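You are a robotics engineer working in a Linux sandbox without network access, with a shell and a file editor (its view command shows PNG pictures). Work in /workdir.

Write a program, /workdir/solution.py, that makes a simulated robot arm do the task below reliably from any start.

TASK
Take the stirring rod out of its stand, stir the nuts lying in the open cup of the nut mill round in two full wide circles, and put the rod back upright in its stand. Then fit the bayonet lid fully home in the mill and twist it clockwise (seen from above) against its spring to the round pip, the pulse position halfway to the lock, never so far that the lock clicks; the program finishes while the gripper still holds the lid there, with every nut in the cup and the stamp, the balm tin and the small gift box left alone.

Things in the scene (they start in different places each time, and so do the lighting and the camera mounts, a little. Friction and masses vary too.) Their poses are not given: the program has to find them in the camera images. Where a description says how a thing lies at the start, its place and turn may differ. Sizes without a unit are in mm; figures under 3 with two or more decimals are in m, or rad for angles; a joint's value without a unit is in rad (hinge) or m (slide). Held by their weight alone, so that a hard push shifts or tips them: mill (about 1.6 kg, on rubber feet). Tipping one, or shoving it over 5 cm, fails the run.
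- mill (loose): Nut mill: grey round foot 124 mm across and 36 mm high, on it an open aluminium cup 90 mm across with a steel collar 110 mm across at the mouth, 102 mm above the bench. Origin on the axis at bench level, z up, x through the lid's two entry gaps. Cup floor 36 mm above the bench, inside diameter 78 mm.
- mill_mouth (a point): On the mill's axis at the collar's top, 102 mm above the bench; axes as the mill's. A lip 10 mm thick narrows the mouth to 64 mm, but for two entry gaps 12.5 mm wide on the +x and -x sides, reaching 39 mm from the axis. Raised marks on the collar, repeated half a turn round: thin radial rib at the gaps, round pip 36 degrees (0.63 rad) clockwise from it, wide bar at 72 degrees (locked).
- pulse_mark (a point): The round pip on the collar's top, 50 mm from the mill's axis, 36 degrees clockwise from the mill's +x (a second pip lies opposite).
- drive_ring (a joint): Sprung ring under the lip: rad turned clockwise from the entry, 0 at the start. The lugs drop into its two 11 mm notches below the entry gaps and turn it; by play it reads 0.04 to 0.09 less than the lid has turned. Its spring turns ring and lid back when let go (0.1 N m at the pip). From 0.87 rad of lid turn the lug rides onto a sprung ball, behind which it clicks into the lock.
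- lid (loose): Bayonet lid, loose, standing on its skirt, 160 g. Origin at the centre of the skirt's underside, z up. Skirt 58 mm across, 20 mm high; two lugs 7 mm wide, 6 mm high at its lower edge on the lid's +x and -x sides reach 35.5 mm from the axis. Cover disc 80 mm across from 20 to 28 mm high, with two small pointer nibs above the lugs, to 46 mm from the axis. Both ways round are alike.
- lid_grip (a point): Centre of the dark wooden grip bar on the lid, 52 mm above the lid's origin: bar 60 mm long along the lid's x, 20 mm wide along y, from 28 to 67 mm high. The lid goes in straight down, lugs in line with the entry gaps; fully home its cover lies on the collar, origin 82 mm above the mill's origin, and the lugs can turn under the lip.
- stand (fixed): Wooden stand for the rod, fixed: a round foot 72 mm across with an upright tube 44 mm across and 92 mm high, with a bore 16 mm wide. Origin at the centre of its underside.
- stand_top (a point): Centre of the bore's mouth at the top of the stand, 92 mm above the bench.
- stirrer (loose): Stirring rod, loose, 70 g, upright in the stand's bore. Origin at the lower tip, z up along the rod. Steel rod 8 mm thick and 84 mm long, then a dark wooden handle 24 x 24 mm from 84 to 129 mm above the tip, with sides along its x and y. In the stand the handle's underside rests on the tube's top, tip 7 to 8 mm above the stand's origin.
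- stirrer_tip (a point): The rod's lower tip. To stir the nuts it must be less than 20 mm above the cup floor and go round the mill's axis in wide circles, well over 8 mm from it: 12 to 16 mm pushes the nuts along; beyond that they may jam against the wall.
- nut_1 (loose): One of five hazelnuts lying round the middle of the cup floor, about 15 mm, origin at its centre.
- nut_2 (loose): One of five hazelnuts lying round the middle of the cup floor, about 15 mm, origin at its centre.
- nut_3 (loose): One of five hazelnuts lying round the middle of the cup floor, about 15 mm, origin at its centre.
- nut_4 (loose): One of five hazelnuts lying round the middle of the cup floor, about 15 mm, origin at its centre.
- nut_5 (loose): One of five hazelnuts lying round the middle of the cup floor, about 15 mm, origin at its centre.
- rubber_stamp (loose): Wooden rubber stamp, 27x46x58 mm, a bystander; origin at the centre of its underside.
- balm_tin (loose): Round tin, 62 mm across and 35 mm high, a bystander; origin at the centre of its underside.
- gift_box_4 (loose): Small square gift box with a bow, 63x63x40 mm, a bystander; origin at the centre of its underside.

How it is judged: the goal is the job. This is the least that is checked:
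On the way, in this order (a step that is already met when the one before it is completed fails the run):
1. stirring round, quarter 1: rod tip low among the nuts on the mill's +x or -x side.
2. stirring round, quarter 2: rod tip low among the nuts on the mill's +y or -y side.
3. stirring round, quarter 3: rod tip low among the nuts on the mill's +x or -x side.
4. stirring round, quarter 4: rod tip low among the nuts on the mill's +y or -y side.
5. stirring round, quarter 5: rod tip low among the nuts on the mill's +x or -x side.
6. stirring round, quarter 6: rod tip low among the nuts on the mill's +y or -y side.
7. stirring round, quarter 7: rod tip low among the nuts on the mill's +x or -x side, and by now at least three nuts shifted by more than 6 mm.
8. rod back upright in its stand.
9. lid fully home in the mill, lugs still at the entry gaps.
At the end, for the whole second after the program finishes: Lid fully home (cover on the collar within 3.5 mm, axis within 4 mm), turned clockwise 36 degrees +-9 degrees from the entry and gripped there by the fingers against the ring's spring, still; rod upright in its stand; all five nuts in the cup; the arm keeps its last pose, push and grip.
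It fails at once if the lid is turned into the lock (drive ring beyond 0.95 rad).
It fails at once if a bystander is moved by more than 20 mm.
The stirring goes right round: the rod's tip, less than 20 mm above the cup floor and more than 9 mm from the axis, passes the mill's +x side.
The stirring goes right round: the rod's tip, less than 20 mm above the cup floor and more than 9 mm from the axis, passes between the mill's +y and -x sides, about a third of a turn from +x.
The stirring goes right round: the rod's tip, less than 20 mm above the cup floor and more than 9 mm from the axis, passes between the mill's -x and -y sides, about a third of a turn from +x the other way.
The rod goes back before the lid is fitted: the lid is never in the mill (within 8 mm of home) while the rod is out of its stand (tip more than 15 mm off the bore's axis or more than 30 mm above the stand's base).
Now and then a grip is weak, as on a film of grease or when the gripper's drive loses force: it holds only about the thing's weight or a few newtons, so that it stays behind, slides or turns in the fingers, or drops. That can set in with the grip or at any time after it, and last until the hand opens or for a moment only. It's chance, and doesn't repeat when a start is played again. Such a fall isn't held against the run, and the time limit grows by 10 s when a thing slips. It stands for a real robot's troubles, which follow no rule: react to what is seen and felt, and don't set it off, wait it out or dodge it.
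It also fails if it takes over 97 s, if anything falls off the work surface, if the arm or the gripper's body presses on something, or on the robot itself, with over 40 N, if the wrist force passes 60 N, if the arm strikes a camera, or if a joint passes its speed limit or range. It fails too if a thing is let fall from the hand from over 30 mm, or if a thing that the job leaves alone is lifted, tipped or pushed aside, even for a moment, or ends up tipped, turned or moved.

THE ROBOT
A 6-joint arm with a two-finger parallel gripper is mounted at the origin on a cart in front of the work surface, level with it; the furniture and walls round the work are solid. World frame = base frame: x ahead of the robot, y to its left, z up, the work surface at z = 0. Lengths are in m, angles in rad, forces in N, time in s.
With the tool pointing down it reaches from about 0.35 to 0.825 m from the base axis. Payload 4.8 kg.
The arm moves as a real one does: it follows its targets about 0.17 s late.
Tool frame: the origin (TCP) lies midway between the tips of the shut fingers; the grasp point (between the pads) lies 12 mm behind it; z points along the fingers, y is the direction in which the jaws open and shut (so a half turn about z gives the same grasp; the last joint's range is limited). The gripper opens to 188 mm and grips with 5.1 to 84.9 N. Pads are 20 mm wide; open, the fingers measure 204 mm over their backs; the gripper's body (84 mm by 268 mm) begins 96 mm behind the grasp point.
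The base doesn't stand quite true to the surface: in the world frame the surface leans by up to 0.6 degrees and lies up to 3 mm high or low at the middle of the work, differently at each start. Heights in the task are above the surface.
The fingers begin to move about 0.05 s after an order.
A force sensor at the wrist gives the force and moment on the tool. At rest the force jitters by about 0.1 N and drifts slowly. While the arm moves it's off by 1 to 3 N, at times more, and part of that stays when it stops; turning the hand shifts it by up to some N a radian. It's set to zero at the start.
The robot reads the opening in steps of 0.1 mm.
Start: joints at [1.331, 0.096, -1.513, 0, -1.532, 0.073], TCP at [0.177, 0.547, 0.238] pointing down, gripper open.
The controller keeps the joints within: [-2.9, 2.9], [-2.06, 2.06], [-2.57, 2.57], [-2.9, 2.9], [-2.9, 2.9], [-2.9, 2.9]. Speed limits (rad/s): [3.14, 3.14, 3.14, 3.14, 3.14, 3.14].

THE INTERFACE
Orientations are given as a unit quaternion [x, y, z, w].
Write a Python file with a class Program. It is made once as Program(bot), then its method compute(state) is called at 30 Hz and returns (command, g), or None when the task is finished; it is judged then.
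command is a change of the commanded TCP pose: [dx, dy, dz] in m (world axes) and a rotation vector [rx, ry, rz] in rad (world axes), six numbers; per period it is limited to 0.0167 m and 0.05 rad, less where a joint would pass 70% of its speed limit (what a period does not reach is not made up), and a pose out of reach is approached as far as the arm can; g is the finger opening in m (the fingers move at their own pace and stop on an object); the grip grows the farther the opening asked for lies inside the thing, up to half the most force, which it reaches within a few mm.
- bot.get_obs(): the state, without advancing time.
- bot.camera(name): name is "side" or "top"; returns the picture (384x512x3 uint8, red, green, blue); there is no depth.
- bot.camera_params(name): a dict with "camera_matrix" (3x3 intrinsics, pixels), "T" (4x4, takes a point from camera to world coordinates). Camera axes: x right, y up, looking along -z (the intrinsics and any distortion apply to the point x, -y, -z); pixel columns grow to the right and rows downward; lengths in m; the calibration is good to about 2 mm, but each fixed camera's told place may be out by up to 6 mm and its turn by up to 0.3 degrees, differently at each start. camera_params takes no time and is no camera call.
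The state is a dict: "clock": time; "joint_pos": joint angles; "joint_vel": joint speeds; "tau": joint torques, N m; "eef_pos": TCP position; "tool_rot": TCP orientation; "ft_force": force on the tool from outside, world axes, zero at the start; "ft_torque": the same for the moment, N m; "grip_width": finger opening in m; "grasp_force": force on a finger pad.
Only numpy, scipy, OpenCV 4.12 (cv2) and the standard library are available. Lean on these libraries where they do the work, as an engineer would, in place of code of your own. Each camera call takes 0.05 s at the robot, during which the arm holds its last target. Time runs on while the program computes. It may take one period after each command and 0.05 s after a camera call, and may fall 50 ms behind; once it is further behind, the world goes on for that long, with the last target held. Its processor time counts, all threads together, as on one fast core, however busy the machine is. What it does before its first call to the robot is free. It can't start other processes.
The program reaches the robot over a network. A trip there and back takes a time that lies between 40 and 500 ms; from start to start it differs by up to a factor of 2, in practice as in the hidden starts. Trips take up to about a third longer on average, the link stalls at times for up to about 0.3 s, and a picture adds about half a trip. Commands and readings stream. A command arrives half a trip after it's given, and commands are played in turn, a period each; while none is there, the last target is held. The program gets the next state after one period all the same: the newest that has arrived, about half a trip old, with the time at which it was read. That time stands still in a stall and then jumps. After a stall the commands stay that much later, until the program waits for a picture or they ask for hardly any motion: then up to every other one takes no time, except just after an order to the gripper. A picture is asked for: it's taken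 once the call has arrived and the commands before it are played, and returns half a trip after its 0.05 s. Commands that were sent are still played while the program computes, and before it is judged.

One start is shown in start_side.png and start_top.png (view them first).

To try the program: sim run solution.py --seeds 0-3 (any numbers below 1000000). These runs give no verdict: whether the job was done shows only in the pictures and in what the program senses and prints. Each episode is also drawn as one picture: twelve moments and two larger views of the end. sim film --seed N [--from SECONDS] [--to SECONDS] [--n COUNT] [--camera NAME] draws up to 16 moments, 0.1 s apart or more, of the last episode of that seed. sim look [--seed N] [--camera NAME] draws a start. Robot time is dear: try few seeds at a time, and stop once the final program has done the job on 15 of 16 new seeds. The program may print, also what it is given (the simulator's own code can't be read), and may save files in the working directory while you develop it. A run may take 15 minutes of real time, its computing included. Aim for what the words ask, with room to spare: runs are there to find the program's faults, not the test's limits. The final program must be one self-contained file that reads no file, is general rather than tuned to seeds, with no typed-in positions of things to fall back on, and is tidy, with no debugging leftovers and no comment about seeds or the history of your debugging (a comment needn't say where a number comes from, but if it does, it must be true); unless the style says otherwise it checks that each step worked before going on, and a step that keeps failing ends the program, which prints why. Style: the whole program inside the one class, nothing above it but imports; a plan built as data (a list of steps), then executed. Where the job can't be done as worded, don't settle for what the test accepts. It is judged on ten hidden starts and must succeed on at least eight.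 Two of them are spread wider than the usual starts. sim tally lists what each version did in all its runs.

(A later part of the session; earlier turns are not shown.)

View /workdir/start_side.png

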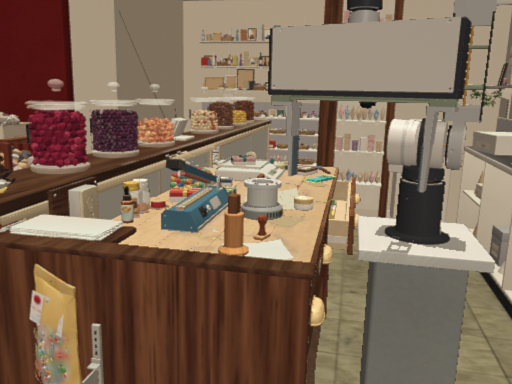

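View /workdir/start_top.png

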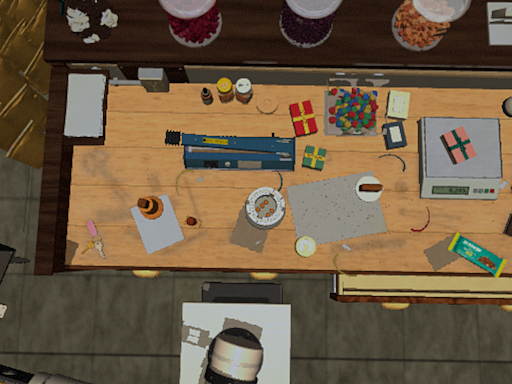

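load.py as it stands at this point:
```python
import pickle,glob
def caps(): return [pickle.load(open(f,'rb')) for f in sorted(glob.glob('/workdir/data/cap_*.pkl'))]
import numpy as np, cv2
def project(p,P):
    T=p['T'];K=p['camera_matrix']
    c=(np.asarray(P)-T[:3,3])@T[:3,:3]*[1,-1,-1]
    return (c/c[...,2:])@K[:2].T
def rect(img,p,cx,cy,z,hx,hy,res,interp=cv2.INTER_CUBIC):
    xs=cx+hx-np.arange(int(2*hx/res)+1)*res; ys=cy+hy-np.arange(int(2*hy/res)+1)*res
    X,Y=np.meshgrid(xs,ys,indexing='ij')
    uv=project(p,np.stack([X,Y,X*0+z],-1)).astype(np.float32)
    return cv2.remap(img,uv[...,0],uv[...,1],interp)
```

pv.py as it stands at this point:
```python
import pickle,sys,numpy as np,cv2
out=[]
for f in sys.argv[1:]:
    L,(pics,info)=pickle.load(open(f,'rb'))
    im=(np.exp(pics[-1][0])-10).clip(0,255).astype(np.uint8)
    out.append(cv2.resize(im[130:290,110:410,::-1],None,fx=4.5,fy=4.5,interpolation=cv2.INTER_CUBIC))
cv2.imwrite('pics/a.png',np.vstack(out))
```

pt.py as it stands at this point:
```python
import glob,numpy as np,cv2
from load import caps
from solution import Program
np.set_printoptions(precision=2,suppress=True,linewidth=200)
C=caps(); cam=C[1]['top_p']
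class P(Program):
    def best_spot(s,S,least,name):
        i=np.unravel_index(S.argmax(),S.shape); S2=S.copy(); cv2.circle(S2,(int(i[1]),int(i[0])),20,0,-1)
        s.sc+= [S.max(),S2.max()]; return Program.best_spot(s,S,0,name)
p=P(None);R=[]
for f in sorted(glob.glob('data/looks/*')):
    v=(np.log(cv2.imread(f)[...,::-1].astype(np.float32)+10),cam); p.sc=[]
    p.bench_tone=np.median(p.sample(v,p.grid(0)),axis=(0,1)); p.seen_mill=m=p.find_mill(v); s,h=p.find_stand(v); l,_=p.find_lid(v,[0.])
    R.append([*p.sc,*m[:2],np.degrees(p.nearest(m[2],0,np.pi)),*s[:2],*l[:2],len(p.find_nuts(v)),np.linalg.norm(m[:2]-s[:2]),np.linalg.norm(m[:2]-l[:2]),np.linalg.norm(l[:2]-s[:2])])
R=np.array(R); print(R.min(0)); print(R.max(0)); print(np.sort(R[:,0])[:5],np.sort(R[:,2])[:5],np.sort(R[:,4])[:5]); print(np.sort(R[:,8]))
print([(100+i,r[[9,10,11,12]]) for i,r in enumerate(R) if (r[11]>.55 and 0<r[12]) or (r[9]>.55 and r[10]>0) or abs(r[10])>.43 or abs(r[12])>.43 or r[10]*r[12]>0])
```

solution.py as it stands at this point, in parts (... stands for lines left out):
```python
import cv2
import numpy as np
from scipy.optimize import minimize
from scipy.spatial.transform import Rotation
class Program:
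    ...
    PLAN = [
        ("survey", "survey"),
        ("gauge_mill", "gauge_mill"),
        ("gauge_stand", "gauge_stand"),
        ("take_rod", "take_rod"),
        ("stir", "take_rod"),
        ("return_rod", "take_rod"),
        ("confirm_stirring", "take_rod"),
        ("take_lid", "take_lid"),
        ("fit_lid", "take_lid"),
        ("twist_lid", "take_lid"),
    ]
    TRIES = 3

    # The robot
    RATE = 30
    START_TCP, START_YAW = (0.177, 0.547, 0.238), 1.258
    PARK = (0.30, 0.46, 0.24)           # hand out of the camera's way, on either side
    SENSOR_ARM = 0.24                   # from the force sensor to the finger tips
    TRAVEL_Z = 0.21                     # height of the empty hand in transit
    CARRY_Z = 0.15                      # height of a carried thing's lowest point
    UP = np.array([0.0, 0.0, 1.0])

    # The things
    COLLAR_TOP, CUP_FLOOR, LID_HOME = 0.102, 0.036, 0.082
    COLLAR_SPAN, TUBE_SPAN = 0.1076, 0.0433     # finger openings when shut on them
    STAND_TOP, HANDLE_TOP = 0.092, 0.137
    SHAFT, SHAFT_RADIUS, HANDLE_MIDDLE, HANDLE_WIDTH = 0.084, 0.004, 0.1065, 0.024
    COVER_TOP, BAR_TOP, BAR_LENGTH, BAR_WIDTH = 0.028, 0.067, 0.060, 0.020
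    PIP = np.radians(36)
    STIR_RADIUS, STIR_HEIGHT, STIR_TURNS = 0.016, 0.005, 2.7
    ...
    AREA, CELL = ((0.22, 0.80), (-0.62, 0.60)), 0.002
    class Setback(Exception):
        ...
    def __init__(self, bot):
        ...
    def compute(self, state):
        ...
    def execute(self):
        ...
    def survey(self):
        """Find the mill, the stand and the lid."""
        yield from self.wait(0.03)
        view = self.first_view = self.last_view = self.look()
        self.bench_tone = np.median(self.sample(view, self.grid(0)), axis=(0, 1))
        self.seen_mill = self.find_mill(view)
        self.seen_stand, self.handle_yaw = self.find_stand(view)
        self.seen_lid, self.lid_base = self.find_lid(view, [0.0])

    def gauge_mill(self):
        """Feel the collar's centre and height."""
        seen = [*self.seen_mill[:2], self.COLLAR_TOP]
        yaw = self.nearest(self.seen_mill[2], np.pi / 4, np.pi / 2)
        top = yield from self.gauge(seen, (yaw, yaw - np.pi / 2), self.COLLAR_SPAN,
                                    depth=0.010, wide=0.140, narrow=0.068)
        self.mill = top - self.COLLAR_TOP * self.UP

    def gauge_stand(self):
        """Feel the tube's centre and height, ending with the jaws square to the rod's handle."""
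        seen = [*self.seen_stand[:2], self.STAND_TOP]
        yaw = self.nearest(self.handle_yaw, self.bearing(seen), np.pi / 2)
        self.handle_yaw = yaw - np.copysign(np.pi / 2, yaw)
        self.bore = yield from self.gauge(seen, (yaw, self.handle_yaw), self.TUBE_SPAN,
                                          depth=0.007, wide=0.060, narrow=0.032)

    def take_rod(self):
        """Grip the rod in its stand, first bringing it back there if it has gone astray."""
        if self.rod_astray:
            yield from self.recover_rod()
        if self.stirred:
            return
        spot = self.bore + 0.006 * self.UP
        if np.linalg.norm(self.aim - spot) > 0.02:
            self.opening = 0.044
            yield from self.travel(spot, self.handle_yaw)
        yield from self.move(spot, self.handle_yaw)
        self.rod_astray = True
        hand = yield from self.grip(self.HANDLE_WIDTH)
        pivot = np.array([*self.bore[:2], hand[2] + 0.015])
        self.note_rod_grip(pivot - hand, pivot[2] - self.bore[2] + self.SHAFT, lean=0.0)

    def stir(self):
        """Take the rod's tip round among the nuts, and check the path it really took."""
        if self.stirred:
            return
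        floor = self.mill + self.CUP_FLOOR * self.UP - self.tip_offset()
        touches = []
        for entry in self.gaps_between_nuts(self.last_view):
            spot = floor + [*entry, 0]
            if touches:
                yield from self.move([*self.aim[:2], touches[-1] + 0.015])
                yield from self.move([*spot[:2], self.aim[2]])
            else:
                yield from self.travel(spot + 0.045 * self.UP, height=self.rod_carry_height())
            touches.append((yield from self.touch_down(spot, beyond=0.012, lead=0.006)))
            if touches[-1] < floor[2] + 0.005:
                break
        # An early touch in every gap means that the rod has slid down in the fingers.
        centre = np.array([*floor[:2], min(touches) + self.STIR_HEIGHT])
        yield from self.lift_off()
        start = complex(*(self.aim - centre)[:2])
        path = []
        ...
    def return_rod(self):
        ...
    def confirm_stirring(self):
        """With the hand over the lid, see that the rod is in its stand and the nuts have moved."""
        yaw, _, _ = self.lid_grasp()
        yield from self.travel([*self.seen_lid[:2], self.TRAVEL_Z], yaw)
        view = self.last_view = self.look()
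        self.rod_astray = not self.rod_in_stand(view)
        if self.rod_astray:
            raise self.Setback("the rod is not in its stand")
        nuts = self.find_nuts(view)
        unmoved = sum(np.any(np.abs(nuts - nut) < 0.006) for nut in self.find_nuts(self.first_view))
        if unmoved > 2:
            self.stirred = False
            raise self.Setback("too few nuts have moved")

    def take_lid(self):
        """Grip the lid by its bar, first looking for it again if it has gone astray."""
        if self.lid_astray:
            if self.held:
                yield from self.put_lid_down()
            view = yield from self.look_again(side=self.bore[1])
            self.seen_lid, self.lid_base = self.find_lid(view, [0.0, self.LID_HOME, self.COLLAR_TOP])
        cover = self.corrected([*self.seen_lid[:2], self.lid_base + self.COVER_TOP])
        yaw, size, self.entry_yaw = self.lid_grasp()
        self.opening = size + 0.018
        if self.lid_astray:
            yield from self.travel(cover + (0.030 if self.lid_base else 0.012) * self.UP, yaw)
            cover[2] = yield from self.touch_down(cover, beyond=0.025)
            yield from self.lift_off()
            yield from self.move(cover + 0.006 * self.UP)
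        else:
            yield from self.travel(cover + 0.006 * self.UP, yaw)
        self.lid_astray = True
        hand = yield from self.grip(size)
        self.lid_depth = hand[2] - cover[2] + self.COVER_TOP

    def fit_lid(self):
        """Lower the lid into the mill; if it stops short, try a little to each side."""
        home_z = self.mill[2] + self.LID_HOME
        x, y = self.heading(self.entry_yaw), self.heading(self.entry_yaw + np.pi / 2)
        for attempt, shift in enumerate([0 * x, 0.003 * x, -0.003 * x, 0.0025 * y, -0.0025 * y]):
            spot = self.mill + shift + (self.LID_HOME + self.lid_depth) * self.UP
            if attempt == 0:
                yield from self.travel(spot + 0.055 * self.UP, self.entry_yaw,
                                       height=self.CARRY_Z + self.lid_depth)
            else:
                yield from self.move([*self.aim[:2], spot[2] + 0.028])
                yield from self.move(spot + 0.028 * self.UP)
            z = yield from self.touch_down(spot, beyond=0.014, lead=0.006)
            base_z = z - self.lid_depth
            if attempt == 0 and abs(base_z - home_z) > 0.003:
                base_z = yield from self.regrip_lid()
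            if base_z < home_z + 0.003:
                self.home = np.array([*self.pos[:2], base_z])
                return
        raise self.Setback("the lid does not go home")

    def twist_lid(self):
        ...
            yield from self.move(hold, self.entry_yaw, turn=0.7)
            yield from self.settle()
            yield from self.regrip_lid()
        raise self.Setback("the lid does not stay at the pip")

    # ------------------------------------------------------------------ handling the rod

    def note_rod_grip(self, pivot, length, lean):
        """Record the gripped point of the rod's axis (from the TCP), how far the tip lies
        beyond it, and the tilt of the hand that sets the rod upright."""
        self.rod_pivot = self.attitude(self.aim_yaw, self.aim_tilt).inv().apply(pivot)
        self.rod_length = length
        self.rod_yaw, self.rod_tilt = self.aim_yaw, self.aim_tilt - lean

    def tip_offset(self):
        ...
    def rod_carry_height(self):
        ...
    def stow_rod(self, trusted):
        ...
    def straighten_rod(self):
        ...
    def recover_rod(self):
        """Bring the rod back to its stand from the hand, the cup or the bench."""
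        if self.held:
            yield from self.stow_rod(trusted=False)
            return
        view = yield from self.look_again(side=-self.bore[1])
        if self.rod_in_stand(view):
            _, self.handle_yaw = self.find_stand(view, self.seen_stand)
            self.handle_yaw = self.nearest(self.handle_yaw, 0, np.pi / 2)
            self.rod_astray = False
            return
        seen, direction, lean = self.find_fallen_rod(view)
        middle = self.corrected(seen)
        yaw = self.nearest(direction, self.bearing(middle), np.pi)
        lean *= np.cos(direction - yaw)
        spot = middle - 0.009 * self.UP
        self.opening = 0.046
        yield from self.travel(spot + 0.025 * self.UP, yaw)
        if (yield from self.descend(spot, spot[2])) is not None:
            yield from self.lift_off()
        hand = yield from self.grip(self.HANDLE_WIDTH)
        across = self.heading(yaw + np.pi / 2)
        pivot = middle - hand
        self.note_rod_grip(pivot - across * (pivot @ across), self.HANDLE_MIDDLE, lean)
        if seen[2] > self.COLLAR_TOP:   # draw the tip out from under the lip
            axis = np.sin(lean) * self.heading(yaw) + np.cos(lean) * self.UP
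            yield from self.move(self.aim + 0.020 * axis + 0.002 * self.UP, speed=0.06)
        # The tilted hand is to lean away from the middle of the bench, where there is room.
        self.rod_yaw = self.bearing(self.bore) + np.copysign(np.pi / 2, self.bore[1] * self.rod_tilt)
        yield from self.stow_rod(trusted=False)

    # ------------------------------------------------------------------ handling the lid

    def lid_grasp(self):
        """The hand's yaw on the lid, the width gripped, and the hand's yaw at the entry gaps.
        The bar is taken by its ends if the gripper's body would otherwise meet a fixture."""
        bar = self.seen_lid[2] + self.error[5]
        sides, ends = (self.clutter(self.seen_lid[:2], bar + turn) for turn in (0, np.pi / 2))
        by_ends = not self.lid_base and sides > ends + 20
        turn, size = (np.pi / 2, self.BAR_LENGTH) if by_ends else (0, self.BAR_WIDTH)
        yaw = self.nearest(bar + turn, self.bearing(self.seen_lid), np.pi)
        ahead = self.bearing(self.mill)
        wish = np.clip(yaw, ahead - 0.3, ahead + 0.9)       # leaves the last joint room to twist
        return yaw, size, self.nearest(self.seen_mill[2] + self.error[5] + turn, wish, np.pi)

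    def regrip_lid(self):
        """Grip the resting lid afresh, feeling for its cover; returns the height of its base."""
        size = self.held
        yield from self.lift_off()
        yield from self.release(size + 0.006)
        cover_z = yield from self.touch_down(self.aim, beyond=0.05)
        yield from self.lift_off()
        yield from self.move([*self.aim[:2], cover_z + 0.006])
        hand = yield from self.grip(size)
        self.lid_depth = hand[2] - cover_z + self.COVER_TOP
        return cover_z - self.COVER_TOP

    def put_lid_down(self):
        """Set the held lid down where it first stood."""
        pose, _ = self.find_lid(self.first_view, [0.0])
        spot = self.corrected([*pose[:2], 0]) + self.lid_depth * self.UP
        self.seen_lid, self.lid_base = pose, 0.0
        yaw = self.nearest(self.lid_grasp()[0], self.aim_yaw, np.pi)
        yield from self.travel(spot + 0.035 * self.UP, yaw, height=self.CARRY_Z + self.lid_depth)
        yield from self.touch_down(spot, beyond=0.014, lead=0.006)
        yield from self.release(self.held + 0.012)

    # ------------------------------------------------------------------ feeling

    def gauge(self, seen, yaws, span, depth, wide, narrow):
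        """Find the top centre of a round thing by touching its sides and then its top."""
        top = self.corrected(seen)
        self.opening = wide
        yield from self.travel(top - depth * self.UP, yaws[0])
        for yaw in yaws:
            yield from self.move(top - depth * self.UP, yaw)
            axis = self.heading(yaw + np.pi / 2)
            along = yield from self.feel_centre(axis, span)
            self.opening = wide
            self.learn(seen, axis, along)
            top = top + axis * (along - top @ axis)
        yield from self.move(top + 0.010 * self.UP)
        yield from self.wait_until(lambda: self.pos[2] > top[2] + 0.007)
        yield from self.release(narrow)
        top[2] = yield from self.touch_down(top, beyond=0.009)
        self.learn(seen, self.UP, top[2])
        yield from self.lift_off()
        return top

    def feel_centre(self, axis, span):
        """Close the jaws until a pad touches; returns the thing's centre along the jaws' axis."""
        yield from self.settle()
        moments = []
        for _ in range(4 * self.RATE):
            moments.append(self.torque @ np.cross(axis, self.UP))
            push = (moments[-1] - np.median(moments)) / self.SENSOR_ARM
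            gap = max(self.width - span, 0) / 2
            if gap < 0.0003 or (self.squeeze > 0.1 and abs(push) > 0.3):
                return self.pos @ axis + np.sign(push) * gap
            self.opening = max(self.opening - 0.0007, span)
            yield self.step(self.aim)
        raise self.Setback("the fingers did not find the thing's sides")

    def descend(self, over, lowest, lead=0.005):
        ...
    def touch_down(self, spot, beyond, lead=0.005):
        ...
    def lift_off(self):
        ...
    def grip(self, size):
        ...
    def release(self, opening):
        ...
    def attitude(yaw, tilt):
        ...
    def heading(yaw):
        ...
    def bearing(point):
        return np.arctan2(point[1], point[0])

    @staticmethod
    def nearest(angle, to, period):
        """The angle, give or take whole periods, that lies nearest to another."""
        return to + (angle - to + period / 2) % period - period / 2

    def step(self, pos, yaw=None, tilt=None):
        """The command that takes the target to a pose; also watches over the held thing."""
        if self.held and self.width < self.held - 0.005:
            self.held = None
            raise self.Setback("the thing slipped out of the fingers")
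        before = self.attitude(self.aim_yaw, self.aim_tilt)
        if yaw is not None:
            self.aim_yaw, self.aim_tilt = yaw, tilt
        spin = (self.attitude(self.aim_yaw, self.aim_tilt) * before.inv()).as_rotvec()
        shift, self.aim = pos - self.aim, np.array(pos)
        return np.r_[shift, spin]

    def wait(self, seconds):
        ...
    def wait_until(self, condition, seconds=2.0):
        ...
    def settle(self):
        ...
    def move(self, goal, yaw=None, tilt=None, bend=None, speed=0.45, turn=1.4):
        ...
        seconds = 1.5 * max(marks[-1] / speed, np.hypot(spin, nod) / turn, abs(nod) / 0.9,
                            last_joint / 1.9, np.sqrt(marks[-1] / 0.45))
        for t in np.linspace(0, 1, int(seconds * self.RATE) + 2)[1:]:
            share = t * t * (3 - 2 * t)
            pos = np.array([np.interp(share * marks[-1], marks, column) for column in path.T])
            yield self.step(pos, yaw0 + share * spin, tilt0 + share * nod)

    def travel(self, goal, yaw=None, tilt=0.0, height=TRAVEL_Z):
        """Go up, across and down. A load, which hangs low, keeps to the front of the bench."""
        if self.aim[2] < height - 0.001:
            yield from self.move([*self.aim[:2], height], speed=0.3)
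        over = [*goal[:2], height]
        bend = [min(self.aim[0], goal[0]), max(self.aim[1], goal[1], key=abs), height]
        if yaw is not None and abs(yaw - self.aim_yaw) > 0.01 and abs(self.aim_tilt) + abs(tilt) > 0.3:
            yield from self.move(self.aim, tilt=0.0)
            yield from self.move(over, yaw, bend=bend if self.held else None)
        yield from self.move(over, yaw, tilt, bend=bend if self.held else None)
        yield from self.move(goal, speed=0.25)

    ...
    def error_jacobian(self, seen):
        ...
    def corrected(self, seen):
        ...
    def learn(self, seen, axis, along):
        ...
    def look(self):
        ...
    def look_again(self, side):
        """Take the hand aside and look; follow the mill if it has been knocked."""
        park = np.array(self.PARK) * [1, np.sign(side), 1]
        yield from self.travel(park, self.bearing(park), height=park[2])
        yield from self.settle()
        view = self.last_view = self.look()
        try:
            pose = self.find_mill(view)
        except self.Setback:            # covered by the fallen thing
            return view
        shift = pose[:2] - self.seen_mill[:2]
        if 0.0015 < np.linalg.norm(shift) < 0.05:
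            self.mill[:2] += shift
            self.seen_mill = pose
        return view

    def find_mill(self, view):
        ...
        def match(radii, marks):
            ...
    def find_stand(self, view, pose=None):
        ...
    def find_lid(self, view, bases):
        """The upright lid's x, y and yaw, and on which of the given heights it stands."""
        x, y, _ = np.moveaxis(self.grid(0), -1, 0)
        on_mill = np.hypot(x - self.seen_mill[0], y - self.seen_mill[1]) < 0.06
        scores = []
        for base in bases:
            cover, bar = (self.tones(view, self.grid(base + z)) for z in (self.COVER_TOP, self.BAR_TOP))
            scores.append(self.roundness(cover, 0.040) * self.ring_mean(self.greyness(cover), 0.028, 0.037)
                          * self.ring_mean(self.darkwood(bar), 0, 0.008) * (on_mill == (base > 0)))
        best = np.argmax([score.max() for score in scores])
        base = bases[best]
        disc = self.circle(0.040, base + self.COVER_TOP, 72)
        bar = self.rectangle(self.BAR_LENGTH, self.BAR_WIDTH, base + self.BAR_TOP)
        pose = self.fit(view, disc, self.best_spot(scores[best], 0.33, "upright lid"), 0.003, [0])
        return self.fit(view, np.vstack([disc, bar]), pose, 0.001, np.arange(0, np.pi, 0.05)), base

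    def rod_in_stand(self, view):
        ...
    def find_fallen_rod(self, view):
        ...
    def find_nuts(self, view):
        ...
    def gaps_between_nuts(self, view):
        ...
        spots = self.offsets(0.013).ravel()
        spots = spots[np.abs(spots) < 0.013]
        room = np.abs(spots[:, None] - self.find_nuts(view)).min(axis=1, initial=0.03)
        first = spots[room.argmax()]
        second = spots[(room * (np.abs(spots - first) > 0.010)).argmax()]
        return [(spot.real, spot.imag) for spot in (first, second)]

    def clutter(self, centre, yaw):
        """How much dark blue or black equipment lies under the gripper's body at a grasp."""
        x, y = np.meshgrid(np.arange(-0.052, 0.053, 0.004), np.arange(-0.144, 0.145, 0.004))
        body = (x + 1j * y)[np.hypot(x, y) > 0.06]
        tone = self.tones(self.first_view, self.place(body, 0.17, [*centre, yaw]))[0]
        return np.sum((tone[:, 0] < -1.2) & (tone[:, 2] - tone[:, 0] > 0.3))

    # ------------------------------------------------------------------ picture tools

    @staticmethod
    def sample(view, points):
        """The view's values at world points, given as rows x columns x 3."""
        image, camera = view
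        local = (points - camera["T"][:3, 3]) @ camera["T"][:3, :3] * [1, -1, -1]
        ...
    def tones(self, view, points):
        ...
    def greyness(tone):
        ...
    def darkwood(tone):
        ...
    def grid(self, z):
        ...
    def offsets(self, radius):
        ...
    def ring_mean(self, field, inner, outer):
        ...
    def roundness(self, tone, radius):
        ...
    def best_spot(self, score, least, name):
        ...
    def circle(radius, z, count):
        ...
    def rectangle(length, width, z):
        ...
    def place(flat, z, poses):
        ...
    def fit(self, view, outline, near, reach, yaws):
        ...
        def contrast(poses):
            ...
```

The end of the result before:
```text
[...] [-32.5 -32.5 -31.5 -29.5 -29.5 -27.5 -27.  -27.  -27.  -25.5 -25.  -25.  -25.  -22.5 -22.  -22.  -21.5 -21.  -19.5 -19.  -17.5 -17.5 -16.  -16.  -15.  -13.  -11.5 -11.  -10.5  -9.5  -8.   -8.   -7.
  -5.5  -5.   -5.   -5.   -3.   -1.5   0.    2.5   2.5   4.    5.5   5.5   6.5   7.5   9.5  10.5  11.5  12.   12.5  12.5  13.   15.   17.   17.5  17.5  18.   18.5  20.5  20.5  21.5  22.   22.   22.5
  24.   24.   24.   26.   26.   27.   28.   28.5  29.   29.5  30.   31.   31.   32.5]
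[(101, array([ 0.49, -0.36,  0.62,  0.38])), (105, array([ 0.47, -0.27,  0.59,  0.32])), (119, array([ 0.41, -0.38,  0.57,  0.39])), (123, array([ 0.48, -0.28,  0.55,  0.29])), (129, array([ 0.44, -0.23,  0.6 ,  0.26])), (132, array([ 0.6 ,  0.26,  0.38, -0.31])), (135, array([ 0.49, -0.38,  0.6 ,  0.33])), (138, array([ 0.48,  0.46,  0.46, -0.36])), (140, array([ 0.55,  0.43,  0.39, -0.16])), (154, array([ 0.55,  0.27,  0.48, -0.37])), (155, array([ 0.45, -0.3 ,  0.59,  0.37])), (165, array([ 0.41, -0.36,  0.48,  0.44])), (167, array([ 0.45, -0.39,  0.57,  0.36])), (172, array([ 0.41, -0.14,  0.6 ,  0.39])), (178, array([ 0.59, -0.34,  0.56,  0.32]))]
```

```bash
cd /workdir; python3 -c "
import cv2,numpy as np
ims=[cv2.resize(cv2.imread(f'data/looks/{s}.png')[90:270,80:320],None,fx=2.5,fy=2.5,interpolation=cv2.INTER_CUBIC) for s in (129,132,154,123,105,178)]
cv2.imwrite('pics/a.png',np.vstack([np.hstack(ims[:3]),np.hstack(ims[3:])]))"
sed -i 's/self.best_spot(scores\[best\], 0.33, "upright lid"), 0.003, \[0\])/spot, 0.003, [0])/; s/^        disc = self.circle(0.040, base/        spot = self.best_spot(scores[best], 0.33 if self.lid_astray else 0.15, "upright lid")\n&/' solution.py
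cat solution.py devtail.py > dev.py; sim run dev.py --seeds 129,132
```

View /workdir/pics/a.png

```text
seed 129: stopped at 45.96 s: the arm or the gripper's body pressed on something with over 40 N (gripper body/arm wrist3 on bag_sealer_c2) (45.96 s, 0.27 s of it while the program computed)
  peaks (forces smoothed over 0.04 s; joint_speed as a share of its limit): {'wrist_N': 45.32, 'joint_speed': 0.44}
  printed:
    0.0:survey 0.0:gauge_mill data/log_1799217205249049358.pkl [dz 2.1] 12.0:gauge_stand [dz -1.2] 
      dmill [1.7838 1.4503] 2.1 dstand [0.8627 1.2704] 0.9 at [ 0.4367 -0.1022] [ 0.4459 -0.2534] [0.5891 0.2437 0.1915]
    21.5:take_rod 22.2:stir [dz 0.1] 35.1:return_rod [dz -0.1] 41.4:confirm_stirring 43.1:take_lid w 0.06 45.5:fit_lid 
seed 132: stopped at 17.65 s: joint 6 passed its speed limit (17.65 s, 0.27 s of it while the program computed)
  peaks (forces smoothed over 0.04 s; joint_speed as a share of its limit): {'wrist_N': 31.77, 'joint_speed': 1.21}
  printed:
    0.0:survey 0.0:gauge_mill data/log_1799217204388421202.pkl [dz 2.8] 11.4:gauge_stand 
seed 129 drawn, picture: /workdir/pics/film_40_129.png
seed 132 drawn, picture: /workdir/pics/film_40_132.png
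2 run
```

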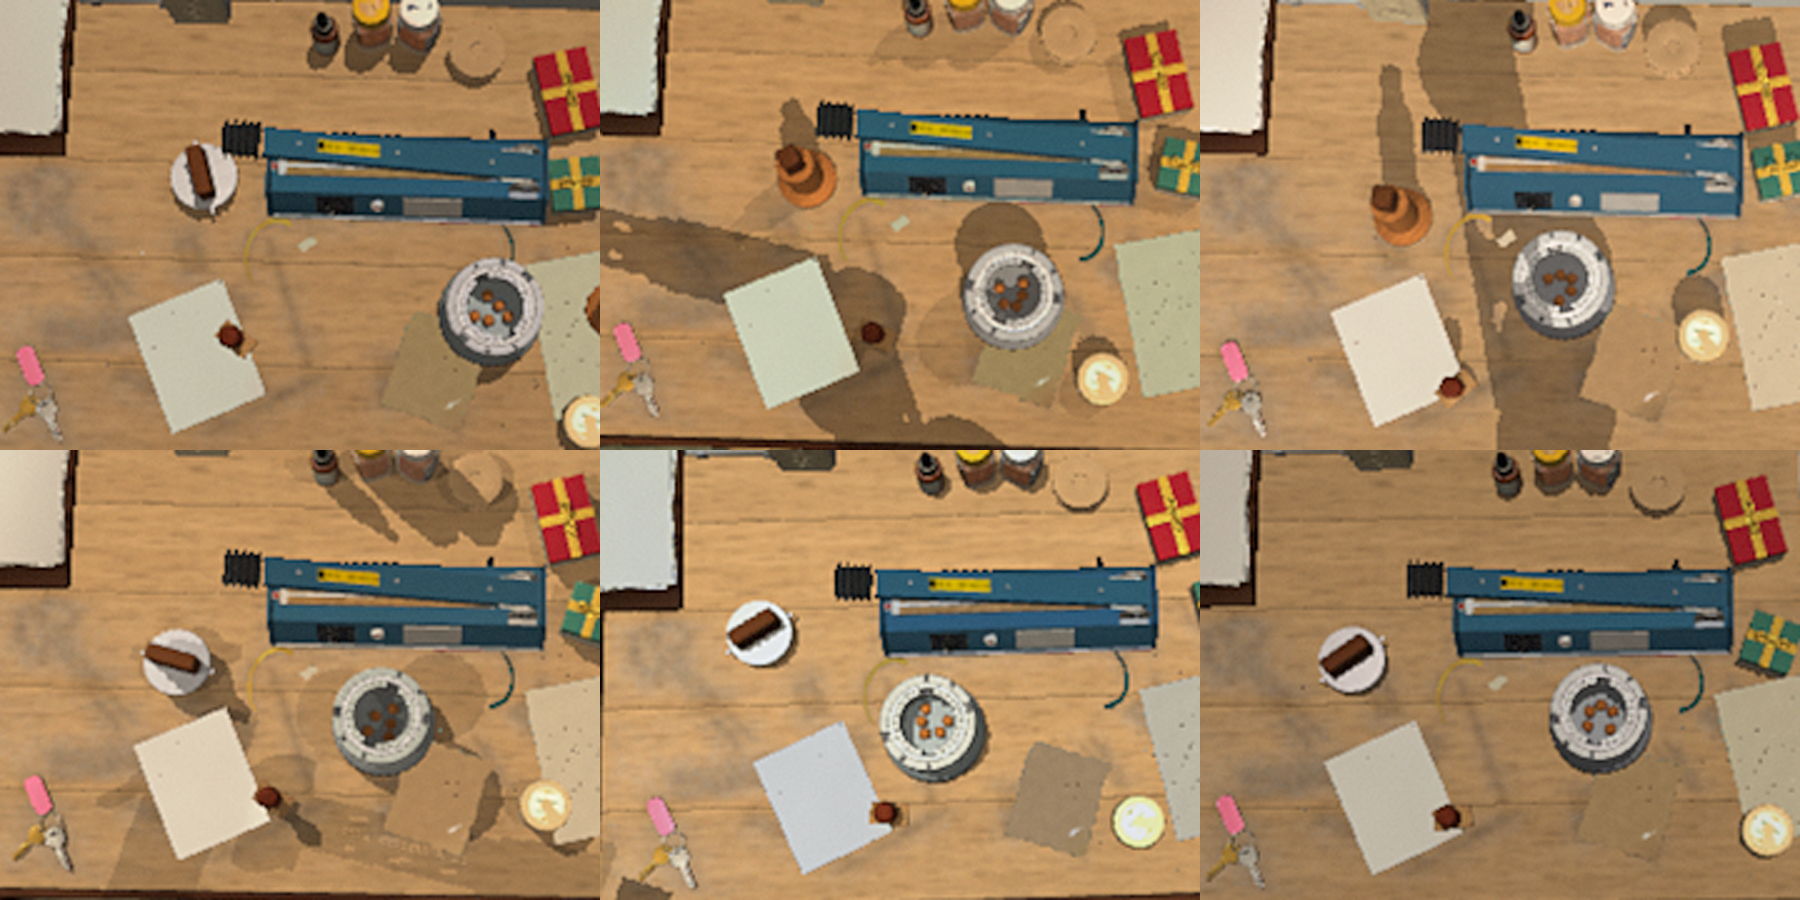

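```bash
cd /workdir; cat solution.py devtail.py > d1.py; cat >> d1.py <<'E'
    def execute(self):
        yield from self.survey(); yield from self.gauge_mill()
        self.opening = 0.0
        for x, y in [(.605,.19),(.605,.16),(.605,.12),(.605,.06),(.605,.21),(.575,.17),(.56,.17)]:
            yield from self.travel([x, y, .225], np.pi/2 if x<.6 else 0., height=.235) if x>.6 else self.travel([x, y, .225], np.pi/2, height=.235)
            z = yield from self.descend(np.array([x, y, 0]), .15, .006)
            print(x, y, z, self.force)
E
sed -i 's/np.pi\/2 if x<.6 else 0., height=.235) if/np.pi\/2, height=.235) if/; s/self.travel(\[x, y, .225\], np.pi\/2, height=.235)$/self.travel([x, y, .225], 0., height=.235)/' d1.py; sim run d1.py --seeds 0
cat > ob.py <<'E'
import numpy as np,cv2,time
from load import caps
from solution import Program
P=Program(None);out=[]
for d in caps():
    t=time.process_time()
    vs=[(np.log(d[c][0].astype(np.float32)+10),d[c+'_p']) for c in ('top','side')]
    M=[]
    for v,k in zip(vs,(1,7)):
        g=P.grid(0)[50:150:4,150:450:4]
        tone=v[0]-np.median(P.sample(v,g),axis=(0,1))
        m=np.uint8((tone[...,0]<-1.0)&(tone[...,2]-tone[...,0]>0.2))
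        m=cv2.dilate(cv2.morphologyEx(m,cv2.MORPH_OPEN,np.ones((3,3))),np.ones((k,k)))
        M.append((m,v[1]))
    occ=sum((P.sample(M[0],P.grid(z))&P.sample(M[1],P.grid(z))) for z in (.145,.16,.175,.19))
    im=(np.exp(P.sample(vs[0],P.grid(.17)))-10).clip(0,255).astype(np.uint8); im[occ>0]=(255,0,255)
    out.append(im[::-1,::-1][:200,50:550])
cv2.imwrite('pics/a.png',np.vstack([np.hstack(out[i*3:i*3+3]) for i in range(5)])[...,::-1]); print(time.process_time()-t)
E
python3 ob.py
```

View /workdir/pics/a.png

```text
seed 0: ran (49.85 s, 0.3 s of it while the program computed)
  peaks (forces smoothed over 0.04 s; joint_speed as a share of its limit): {'wrist_N': 15.84, 'joint_speed': 0.44}
  printed:
    0.0:survey 0.0:gauge_mill data/log_1799217352853103102.pkl [dz 3.0] 0.605 0.19 0.19874939769359512 [-0.675   0.8336  7.7846]
    0.605 0.16 0.19335403228261913 [-0.5761  0.2863  8.5705]
    0.605 0.12 0.17790286682412554 [-0.3131  0.1564  5.2656]
    0.605 0.06 0.16021703421827188 [-0.2422  0.51    6.6996]
    0.605 0.21 0.16977204528056197 [-0.6008  4.0506  4.88  ]
    0.575 0.17 0.1928529313704092 [ 0.4898 -0.4724  6.6766]
    0.56 0.17 None [ 1.179  -0.2445 -0.1362]
    peak gauge_mill 32.1333 [-1.2633  2.1456 16.0125] qmax [1.3306 0.4554 2.0719 0.0052 1.567  1.4045]
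seed 0 drawn, picture: /workdir/pics/film_41_0.png
1 run
0.14929964900000003
```

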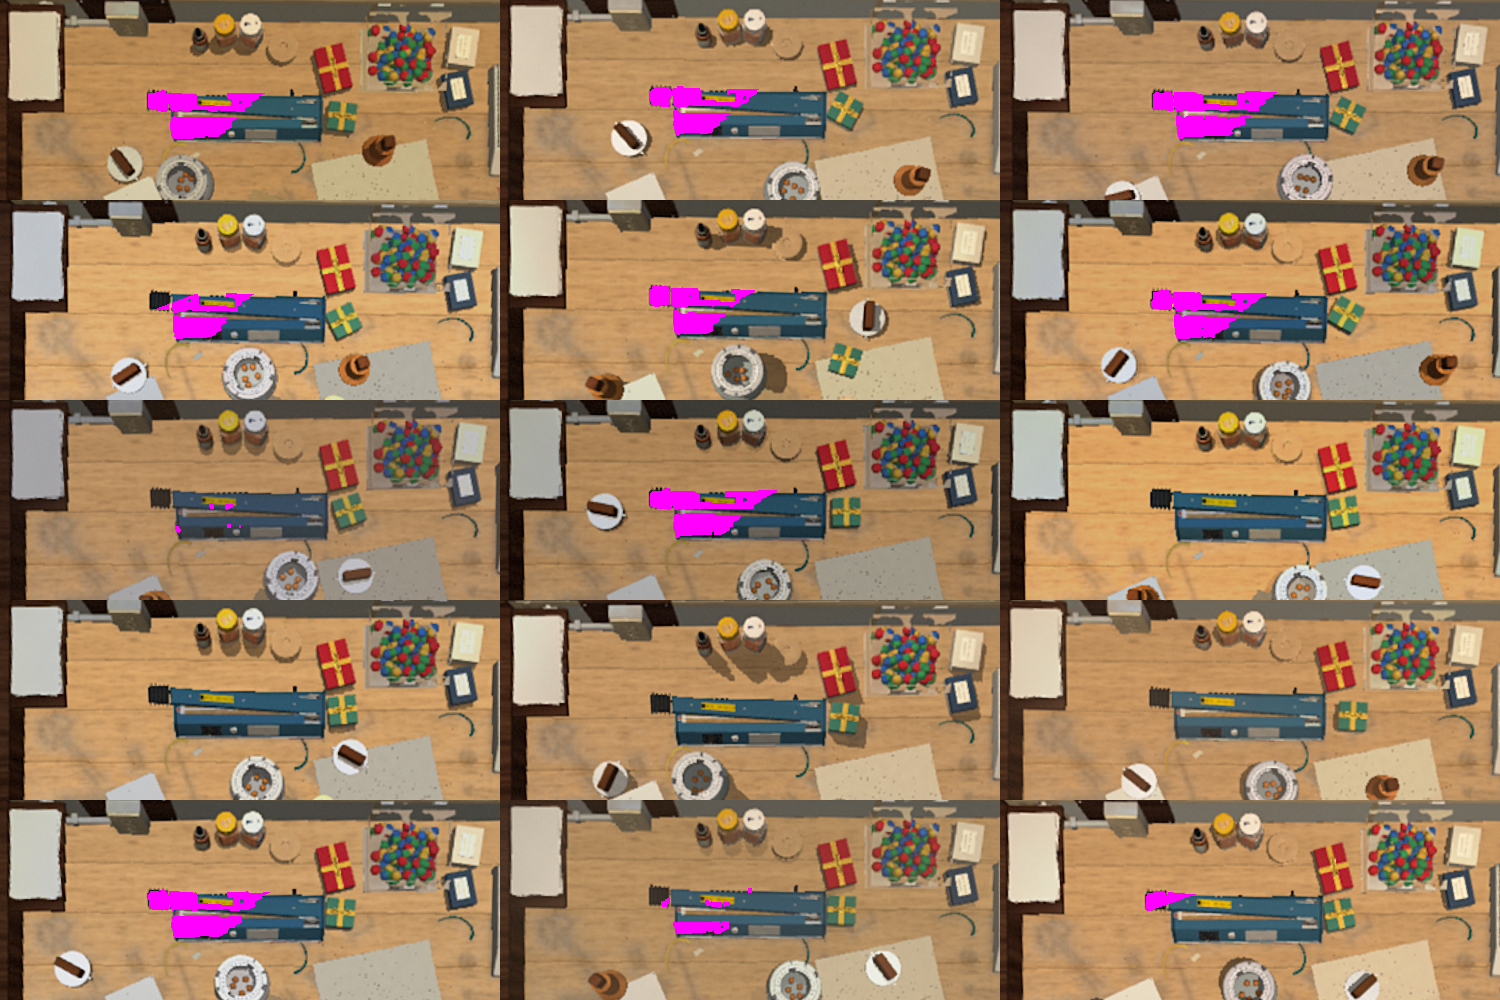

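```bash
cd /workdir; python3 - <<'E'
s=open('solution.py').read()
def rep(a,b,n=1):
    global s
    assert s.count(a)==n,(a,s.count(a))
    s=s.replace(a,b)
def sect(a,b,new):
    global s
    i=s.index(a); j=s.index(b,i); s=s[:i]+new+s[j:]
rep("TRAVEL_Z = 0.21 ","TRAVEL_Z = 0.22 ")
rep('''    UP = np.array''','''    DODGE = np.radians(20)              # tilt that takes the gripper's body past an obstacle
    UP = np.array''')
rep('''        self.seen_lid, self.lid_base = self.find_lid(view, [0.0])

    def gauge_mill''','''        self.seen_lid, self.lid_base = self.find_lid(view, [0.0])
        self.obstacles = self.find_obstacles(view)

    def gauge_mill''')
sect("    def gauge_mill","    def stir",'''    def gauge_mill(self):
        """Feel the collar's height and centre."""
        seen = [*self.seen_mill[:2], self.COLLAR_TOP]
        top = self.corrected(seen)
        yaw = self.nearest(self.seen_mill[2], np.pi / 4, np.pi / 2)
        self.opening = 0.066
        yield from self.travel(top + 0.010 * self.UP, yaw)
        top = yield from self.feel_top(seen, top)
        yield from self.release(0.140)
        top = yield from self.feel_sides(seen, top, 0.006, [yaw, yaw - np.pi / 2], self.COLLAR_SPAN)
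        self.mill = top - self.COLLAR_TOP * self.UP

    def gauge_stand(self):
        """Feel the tube's centre and height, ending with the jaws square to the rod's handle."""
        seen = [*self.seen_stand[:2], self.STAND_TOP]
        top = self.corrected(seen)
        yaw = self.nearest(self.handle_yaw, self.bearing(seen), np.pi / 2)
        self.handle_yaw = yaw - np.copysign(np.pi / 2, yaw)
        yaws, tilt = [yaw, self.handle_yaw], 0.0
        if np.any(np.abs(self.obstacles - complex(*seen[:2])) < 0.155):     # no room to turn
            self.handle_yaw, tilt = self.rod_grasp()
            yaws = [self.handle_yaw]
        self.opening = 0.060
        yield from self.travel(top - 0.007 * self.UP, yaws[0], tilt)
        top = yield from self.feel_sides(seen, top, 0.007, yaws, self.TUBE_SPAN)
        yield from self.move(top + (0.010 + self.pad_drop()) * self.UP)
        yield from self.wait_until(lambda: self.pos[2] > self.aim[2] - 0.003)
        yield from self.release(0.032)
        self.bore = yield from self.feel_top(seen, top)

    def take_rod(self):
        """Grip the rod in its stand, first bringing it back there if it has gone astray."""
        if self.rod_astray:
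            yield from self.recover_rod()
        if self.stirred:
            return
        yaw, tilt = self.rod_grasp()
        spot = self.bore + (0.006 + self.pad_drop(tilt)) * self.UP
        if np.linalg.norm(self.aim - spot) > 0.02 or abs(yaw - self.aim_yaw) > 0.1:
            self.opening = 0.044
            yield from self.travel(spot, yaw, tilt)
        yield from self.move(spot, yaw, tilt)
        self.rod_astray = True
        hand = yield from self.grip(self.HANDLE_WIDTH)
        pivot = np.array([*self.bore[:2], hand[2] + 0.015])
        self.note_rod_grip(pivot - hand, pivot[2] - self.bore[2] + self.SHAFT, lean=0.0)

''')
rep('''        yaw, _, _ = self.lid_grasp()
        yield from self.travel([*self.seen_lid[:2], self.TRAVEL_Z], yaw)''','''        yaw, tilt, _, _ = self.lid_grasp()
        yield from self.travel([*self.seen_lid[:2], self.TRAVEL_Z], yaw, tilt)''')
sect("        yaw, size, self.entry_yaw = self.lid_grasp()","    def fit_lid",'''        yaw, tilt, size, self.entry_yaw = self.lid_grasp()
        self.opening = size + 0.018
        clear = (0.006 + self.pad_drop(tilt)) * self.UP
        if self.lid_astray:
            yield from self.travel(cover + clear + (0.024 if self.lid_base else 0.006) * self.UP, yaw, tilt)
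            cover[2] = (yield from self.touch_down(cover, beyond=0.025)) - self.pad_drop()
            yield from self.lift_off()
            yield from self.move(cover + clear)
        else:
            yield from self.travel(cover + clear, yaw, tilt)
        self.lid_astray = True
        hand = yield from self.grip(size)
        self.lid_depth = hand[2] - cover[2] + self.COVER_TOP
        away = complex(*self.seen_lid[:2]) - self.obstacles
        if np.any(np.abs(away) < 0.065):    # come out from under the obstacle on the way up
            away = away[np.abs(away).argmin()]
            away *= 0.075 / abs(away) - 1
            yield from self.move(self.aim + 0.065 * self.UP, speed=0.3)
            yield from self.move(self.aim + [away.real, away.imag, 0.010])

''')
rep('''    def note_rod_grip''','''    def rod_grasp(self):
        """The hand's yaw and tilt on the rod in its stand."""
        yaws = [self.handle_yaw, self.nearest(self.handle_yaw + np.pi / 2, 0, np.pi)]
        which, tilt = self.clear_grasp(self.seen_stand, yaws)
        return yaws[which], tilt

    def note_rod_grip''')
rep("yield from self.travel(spot + 0.025 * self.UP, yaw)","yield from self.travel(spot + 0.025 * self.UP, yaw, 0.0)")
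sect("    def lid_grasp","    def regrip_lid",'''    def lid_grasp(self):
        """The hand's yaw and tilt on the lid, the width gripped, and the yaw at the entry gaps.
        The bar is taken by its ends if there is no room to take it by its sides."""
        turns = np.array([0, np.pi / 2]) + self.error[5]
        yaws = self.nearest(self.seen_lid[2] + turns, self.bearing(self.seen_lid), np.pi)
        which, tilt = (0, 0.0) if self.lid_base else self.clear_grasp(self.seen_lid, yaws)
        ahead = self.bearing(self.mill)
        wish = np.clip(yaws[which], ahead - 0.3, ahead + 0.8)   # leaves the last joint room to twist
        entry_yaw = self.nearest(self.seen_mill[2] + turns[which], wish, np.pi)
        return yaws[which], tilt, (self.BAR_WIDTH, self.BAR_LENGTH)[which], entry_yaw

''')
rep('''        cover_z = yield from self.touch_down(self.aim, beyond=0.05)
        yield from self.lift_off()
        yield from self.move([*self.aim[:2], cover_z + 0.006])
''','''        cover_z = (yield from self.touch_down(self.aim, beyond=0.05)) - self.pad_drop()
        yield from self.lift_off()
''')
sect("    def put_lid_down","    def feel_centre",'''    def put_lid_down(self):
        """Set the held lid down where it first stood."""
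        self.seen_lid, self.lid_base = self.find_lid(self.first_view, [0.0])
        spot = self.corrected([*self.seen_lid[:2], 0]) + self.lid_depth * self.UP
        yaw = self.lid_grasp()[0]
        yield from self.travel(spot + 0.035 * self.UP, yaw, height=self.CARRY_Z + self.lid_depth)
        yield from self.touch_down(spot, beyond=0.014, lead=0.006)
        yield from self.release(self.held + 0.012)

    # ------------------------------------------------------------------ feeling

    def feel_top(self, seen, top):
        """Correct the height of a thing's top centre by touching it with the finger tips."""
        z = (yield from self.touch_down(top, beyond=0.009)) - self.pad_drop()
        self.learn(seen, self.UP, z)
        yield from self.lift_off()
        return np.array([*top[:2], z])

    def feel_sides(self, seen, top, depth, yaws, span):
        """Correct the place of a round thing's top centre by touching its side at each yaw."""
        wide = self.opening
        for yaw in yaws:
            yield from self.move(top - depth * self.UP, yaw)
            axis = self.heading(yaw + np.pi / 2)
            along = yield from self.feel_centre(axis, span)
            self.opening = wide
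            self.learn(seen, axis, along)
            top = top + axis * (along - top @ axis)
        yield from self.wait_until(lambda: self.squeeze < 0.1 and self.width > self.opening - 0.008)
        return top

''')
rep('''    def step(self, pos''','''    def pad_drop(self, tilt=None):
        """How far the pads' corners hang below the TCP at a tilt (the present one if none)."""
        return 0.010 * abs(np.sin(self.aim_tilt if tilt is None else tilt))

    def clear_grasp(self, centre, yaws):
        """Which of the yaws, at what tilt, keeps the gripper's body away from the obstacles.
        An upright hand and the first yaw are preferred."""
        options = [(which, tilt) for tilt in (0.0, self.DODGE, -self.DODGE) for which in range(len(yaws))]

        def clearance(option):
            which, tilt = option
            local = (self.obstacles - complex(*centre[:2])) * np.exp(-1j * yaws[which])
            middle, half = 0.15 * np.sin(tilt), 0.042 + 0.032 * abs(np.sin(tilt))
            gaps = np.maximum(np.abs(local.real - middle) - half, np.abs(local.imag) - 0.134)
            return gaps.min(initial=0.018)

        return max(options, key=clearance)

    def step(self, pos''')
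rep("def travel(self, goal, yaw=None, tilt=0.0, height=TRAVEL_Z):","def travel(self, goal, yaw=None, tilt=None, height=TRAVEL_Z):")
sect("        bend = [min(self.aim[0], goal[0])","        yield from self.move(goal, speed=0.25)",'''        bend = [min(self.aim[0], goal[0]), max(self.aim[1], goal[1], key=abs), height] if self.held else None
        steep = tilt is not None and max(abs(self.aim_tilt), abs(tilt)) > 2 * self.DODGE
        if steep and abs(yaw - self.aim_yaw) > 0.01:    # turn and cross with the hand upright
            yield from self.move(self.aim, tilt=0.0)
            yield from self.move(over, yaw, bend=bend)
            bend = None
        yield from self.move(over, yaw, tilt, bend)
''')
rep("self.travel(park, self.bearing(park), height=park[2])","self.travel(park, self.bearing(park), 0.0, height=park[2])")
sect("    def clutter","    # ------------------------------------------------------------------ picture tools",'''    def find_obstacles(self, view):
        """Places (x + iy) of black things behind the mill: the knob of the bag sealer's lever
        stands nearly 0.2 m high, as high as the gripper's body works."""
        points = self.grid(0.05)
        tone = self.tones(view, points)
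        cold = tone[..., 2] - tone[..., 0]
        black = np.uint8((tone[..., 1] < -0.7) & (cold > 0.15) & (cold < 0.9))
        places = points[cv2.morphologyEx(black, cv2.MORPH_OPEN, np.ones((7, 7))) > 0][:, :2] @ [1, 1j]
        from_mill = places - complex(*self.seen_mill[:2])
        places = places[(from_mill.real > 0) & (np.abs(from_mill) > 0.08)]
        x, y, z = view[1]["T"][:3, 3]
        return complex(x, y) + (places - complex(x, y)) * (z - 0.19) / (z - 0.05)

''')
open('solution.py','w').write(s)
E
cat > pt2.py <<'E'
import glob,numpy as np,cv2
from load import caps
from solution import Program
C=caps(); cam=C[1]['top_p']
V=[(f[11:14],cv2.imread(f)[...,::-1],cam) for f in sorted(glob.glob('data/looks/*'))]+[(f'c{i}',d['top'][0],d['top_p']) for i,d in enumerate(C)]
p=Program(None);acc=0;K=[]
for n,im,c in V:
    v=(np.log(im.astype(np.float32)+10),c)
    p.bench_tone=np.median(p.sample(v,p.grid(0)),axis=(0,1)); p.seen_mill=m=p.find_mill(v); p.mill=m; p.seen_stand,p.handle_yaw=p.find_stand(v); p.seen_lid,p.lid_base=p.find_lid(v,[0.])
    o=p.obstacles=p.find_obstacles(v)
    k=o[(abs(o-(.61+.18j))<.055)]; K.append([len(k),np.ptp(k.real) if len(k) else 0,np.ptp(k.imag) if len(k) else 0])
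    rest=o[(abs(o-(.61+.18j))>.055)&(o.real<.72)]
    lg=p.lid_grasp(); cr=np.any(abs(o-complex(*p.seen_stand[:2]))<.155)
    if cr or lg[1] or lg[2]>.03: print(n,'stand',p.seen_stand[:2].round(2),cr,round(p.rod_grasp()[1],2),'lid',p.seen_lid.round(2),round(lg[1],2),lg[2],set(np.round(rest*20)/20) and len(rest))
K=np.array(K);print(K.min(0),K.max(0),np.sort(K[:,0])[:8],k.real.min(),k.real.max(),k.imag.min(),k.imag.max())
E
python3 pt2.py
```

```text
102 stand [0.48 0.22] True 0.0 lid [ 0.54 -0.33  0.13] 0.0 0.02 599
111 stand [0.54 0.3 ] True 0.0 lid [ 0.58 -0.24  0.16] 0.0 0.02 178
114 stand [0.41 0.16] True 0.0 lid [ 0.43 -0.16  2.19] 0.0 0.02 205
116 stand [0.46 0.3 ] True 0.0 lid [ 0.49 -0.29  1.37] 0.0 0.02 437
118 stand [0.45 0.26] True 0.0 lid [ 0.41 -0.36  2.6 ] 0.0 0.02 176
121 stand [ 0.58 -0.22] False 0.0 lid [0.48 0.32 0.88] 0.0 0.06 208
123 stand [ 0.48 -0.28] False 0.0 lid [0.55 0.29 1.29] 0.0 0.06 189
126 stand [0.46 0.28] True 0.0 lid [ 0.43 -0.41  0.94] 0.0 0.02 198
129 stand [ 0.44 -0.23] False 0.0 lid [0.6  0.26 0.24] 0.35 0.06 208
131 stand [0.51 0.28] True 0.0 lid [ 0.38 -0.24  1.47] 0.0 0.02 189
132 stand [0.6  0.26] True -0.35 lid [ 0.38 -0.31  2.56] 0.0 0.02 191
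147 stand [0.49 0.25] True 0.0 lid [ 0.46 -0.35  2.76] 0.0 0.02 216
153 stand [ 0.52 -0.27] False 0.0 lid [0.53 0.27 1.24] 0.35 0.02 238
154 stand [0.55 0.27] True 0.35 lid [ 0.48 -0.37  0.97] 0.0 0.02 187
158 stand [ 0.53 -0.32] False 0.0 lid [0.53 0.28 0.93] 0.0 0.06 205
160 stand [0.49 0.27] True 0.0 lid [ 0.37 -0.2   1.34] 0.0 0.02 247
162 stand [0.55 0.25] True 0.0 lid [ 0.5  -0.33  0.09] 0.0 0.02 182
164 stand [0.46 0.23] True -0.35 lid [ 0.4  -0.22  0.45] 0.0 0.02 175
170 stand [ 0.36 -0.28] False 0.0 lid [0.48 0.24 1.66] 0.35 0.02 195
173 stand [0.47 0.24] True 0.0 lid [ 0.46 -0.21  3.03] 0.0 0.02 208
c0 stand [ 0.52 -0.29] False 0.0 lid [0.49 0.28 0.68] 0.0 0.06 197
c1 stand [ 0.46 -0.36] False 0.0 lid [0.55 0.27 0.73] 0.0 0.06 205
c11 stand [ 0.44 -0.29] False 0.0 lid [0.45 0.25 0.89] 0.0 0.06 209
c15 stand [0.55 0.32] True 0.0 lid [ 0.57 -0.36  1.07] 0.0 0.02 291
[0. 0. 0.] [4.23000000e+02 3.23046506e-02 3.94140781e-02] [  0.  80. 201. 209. 230. 237. 238. 239.] 0.582811877642044 0.6078649949562267 0.16089038942092734 0.19489104863303247
```

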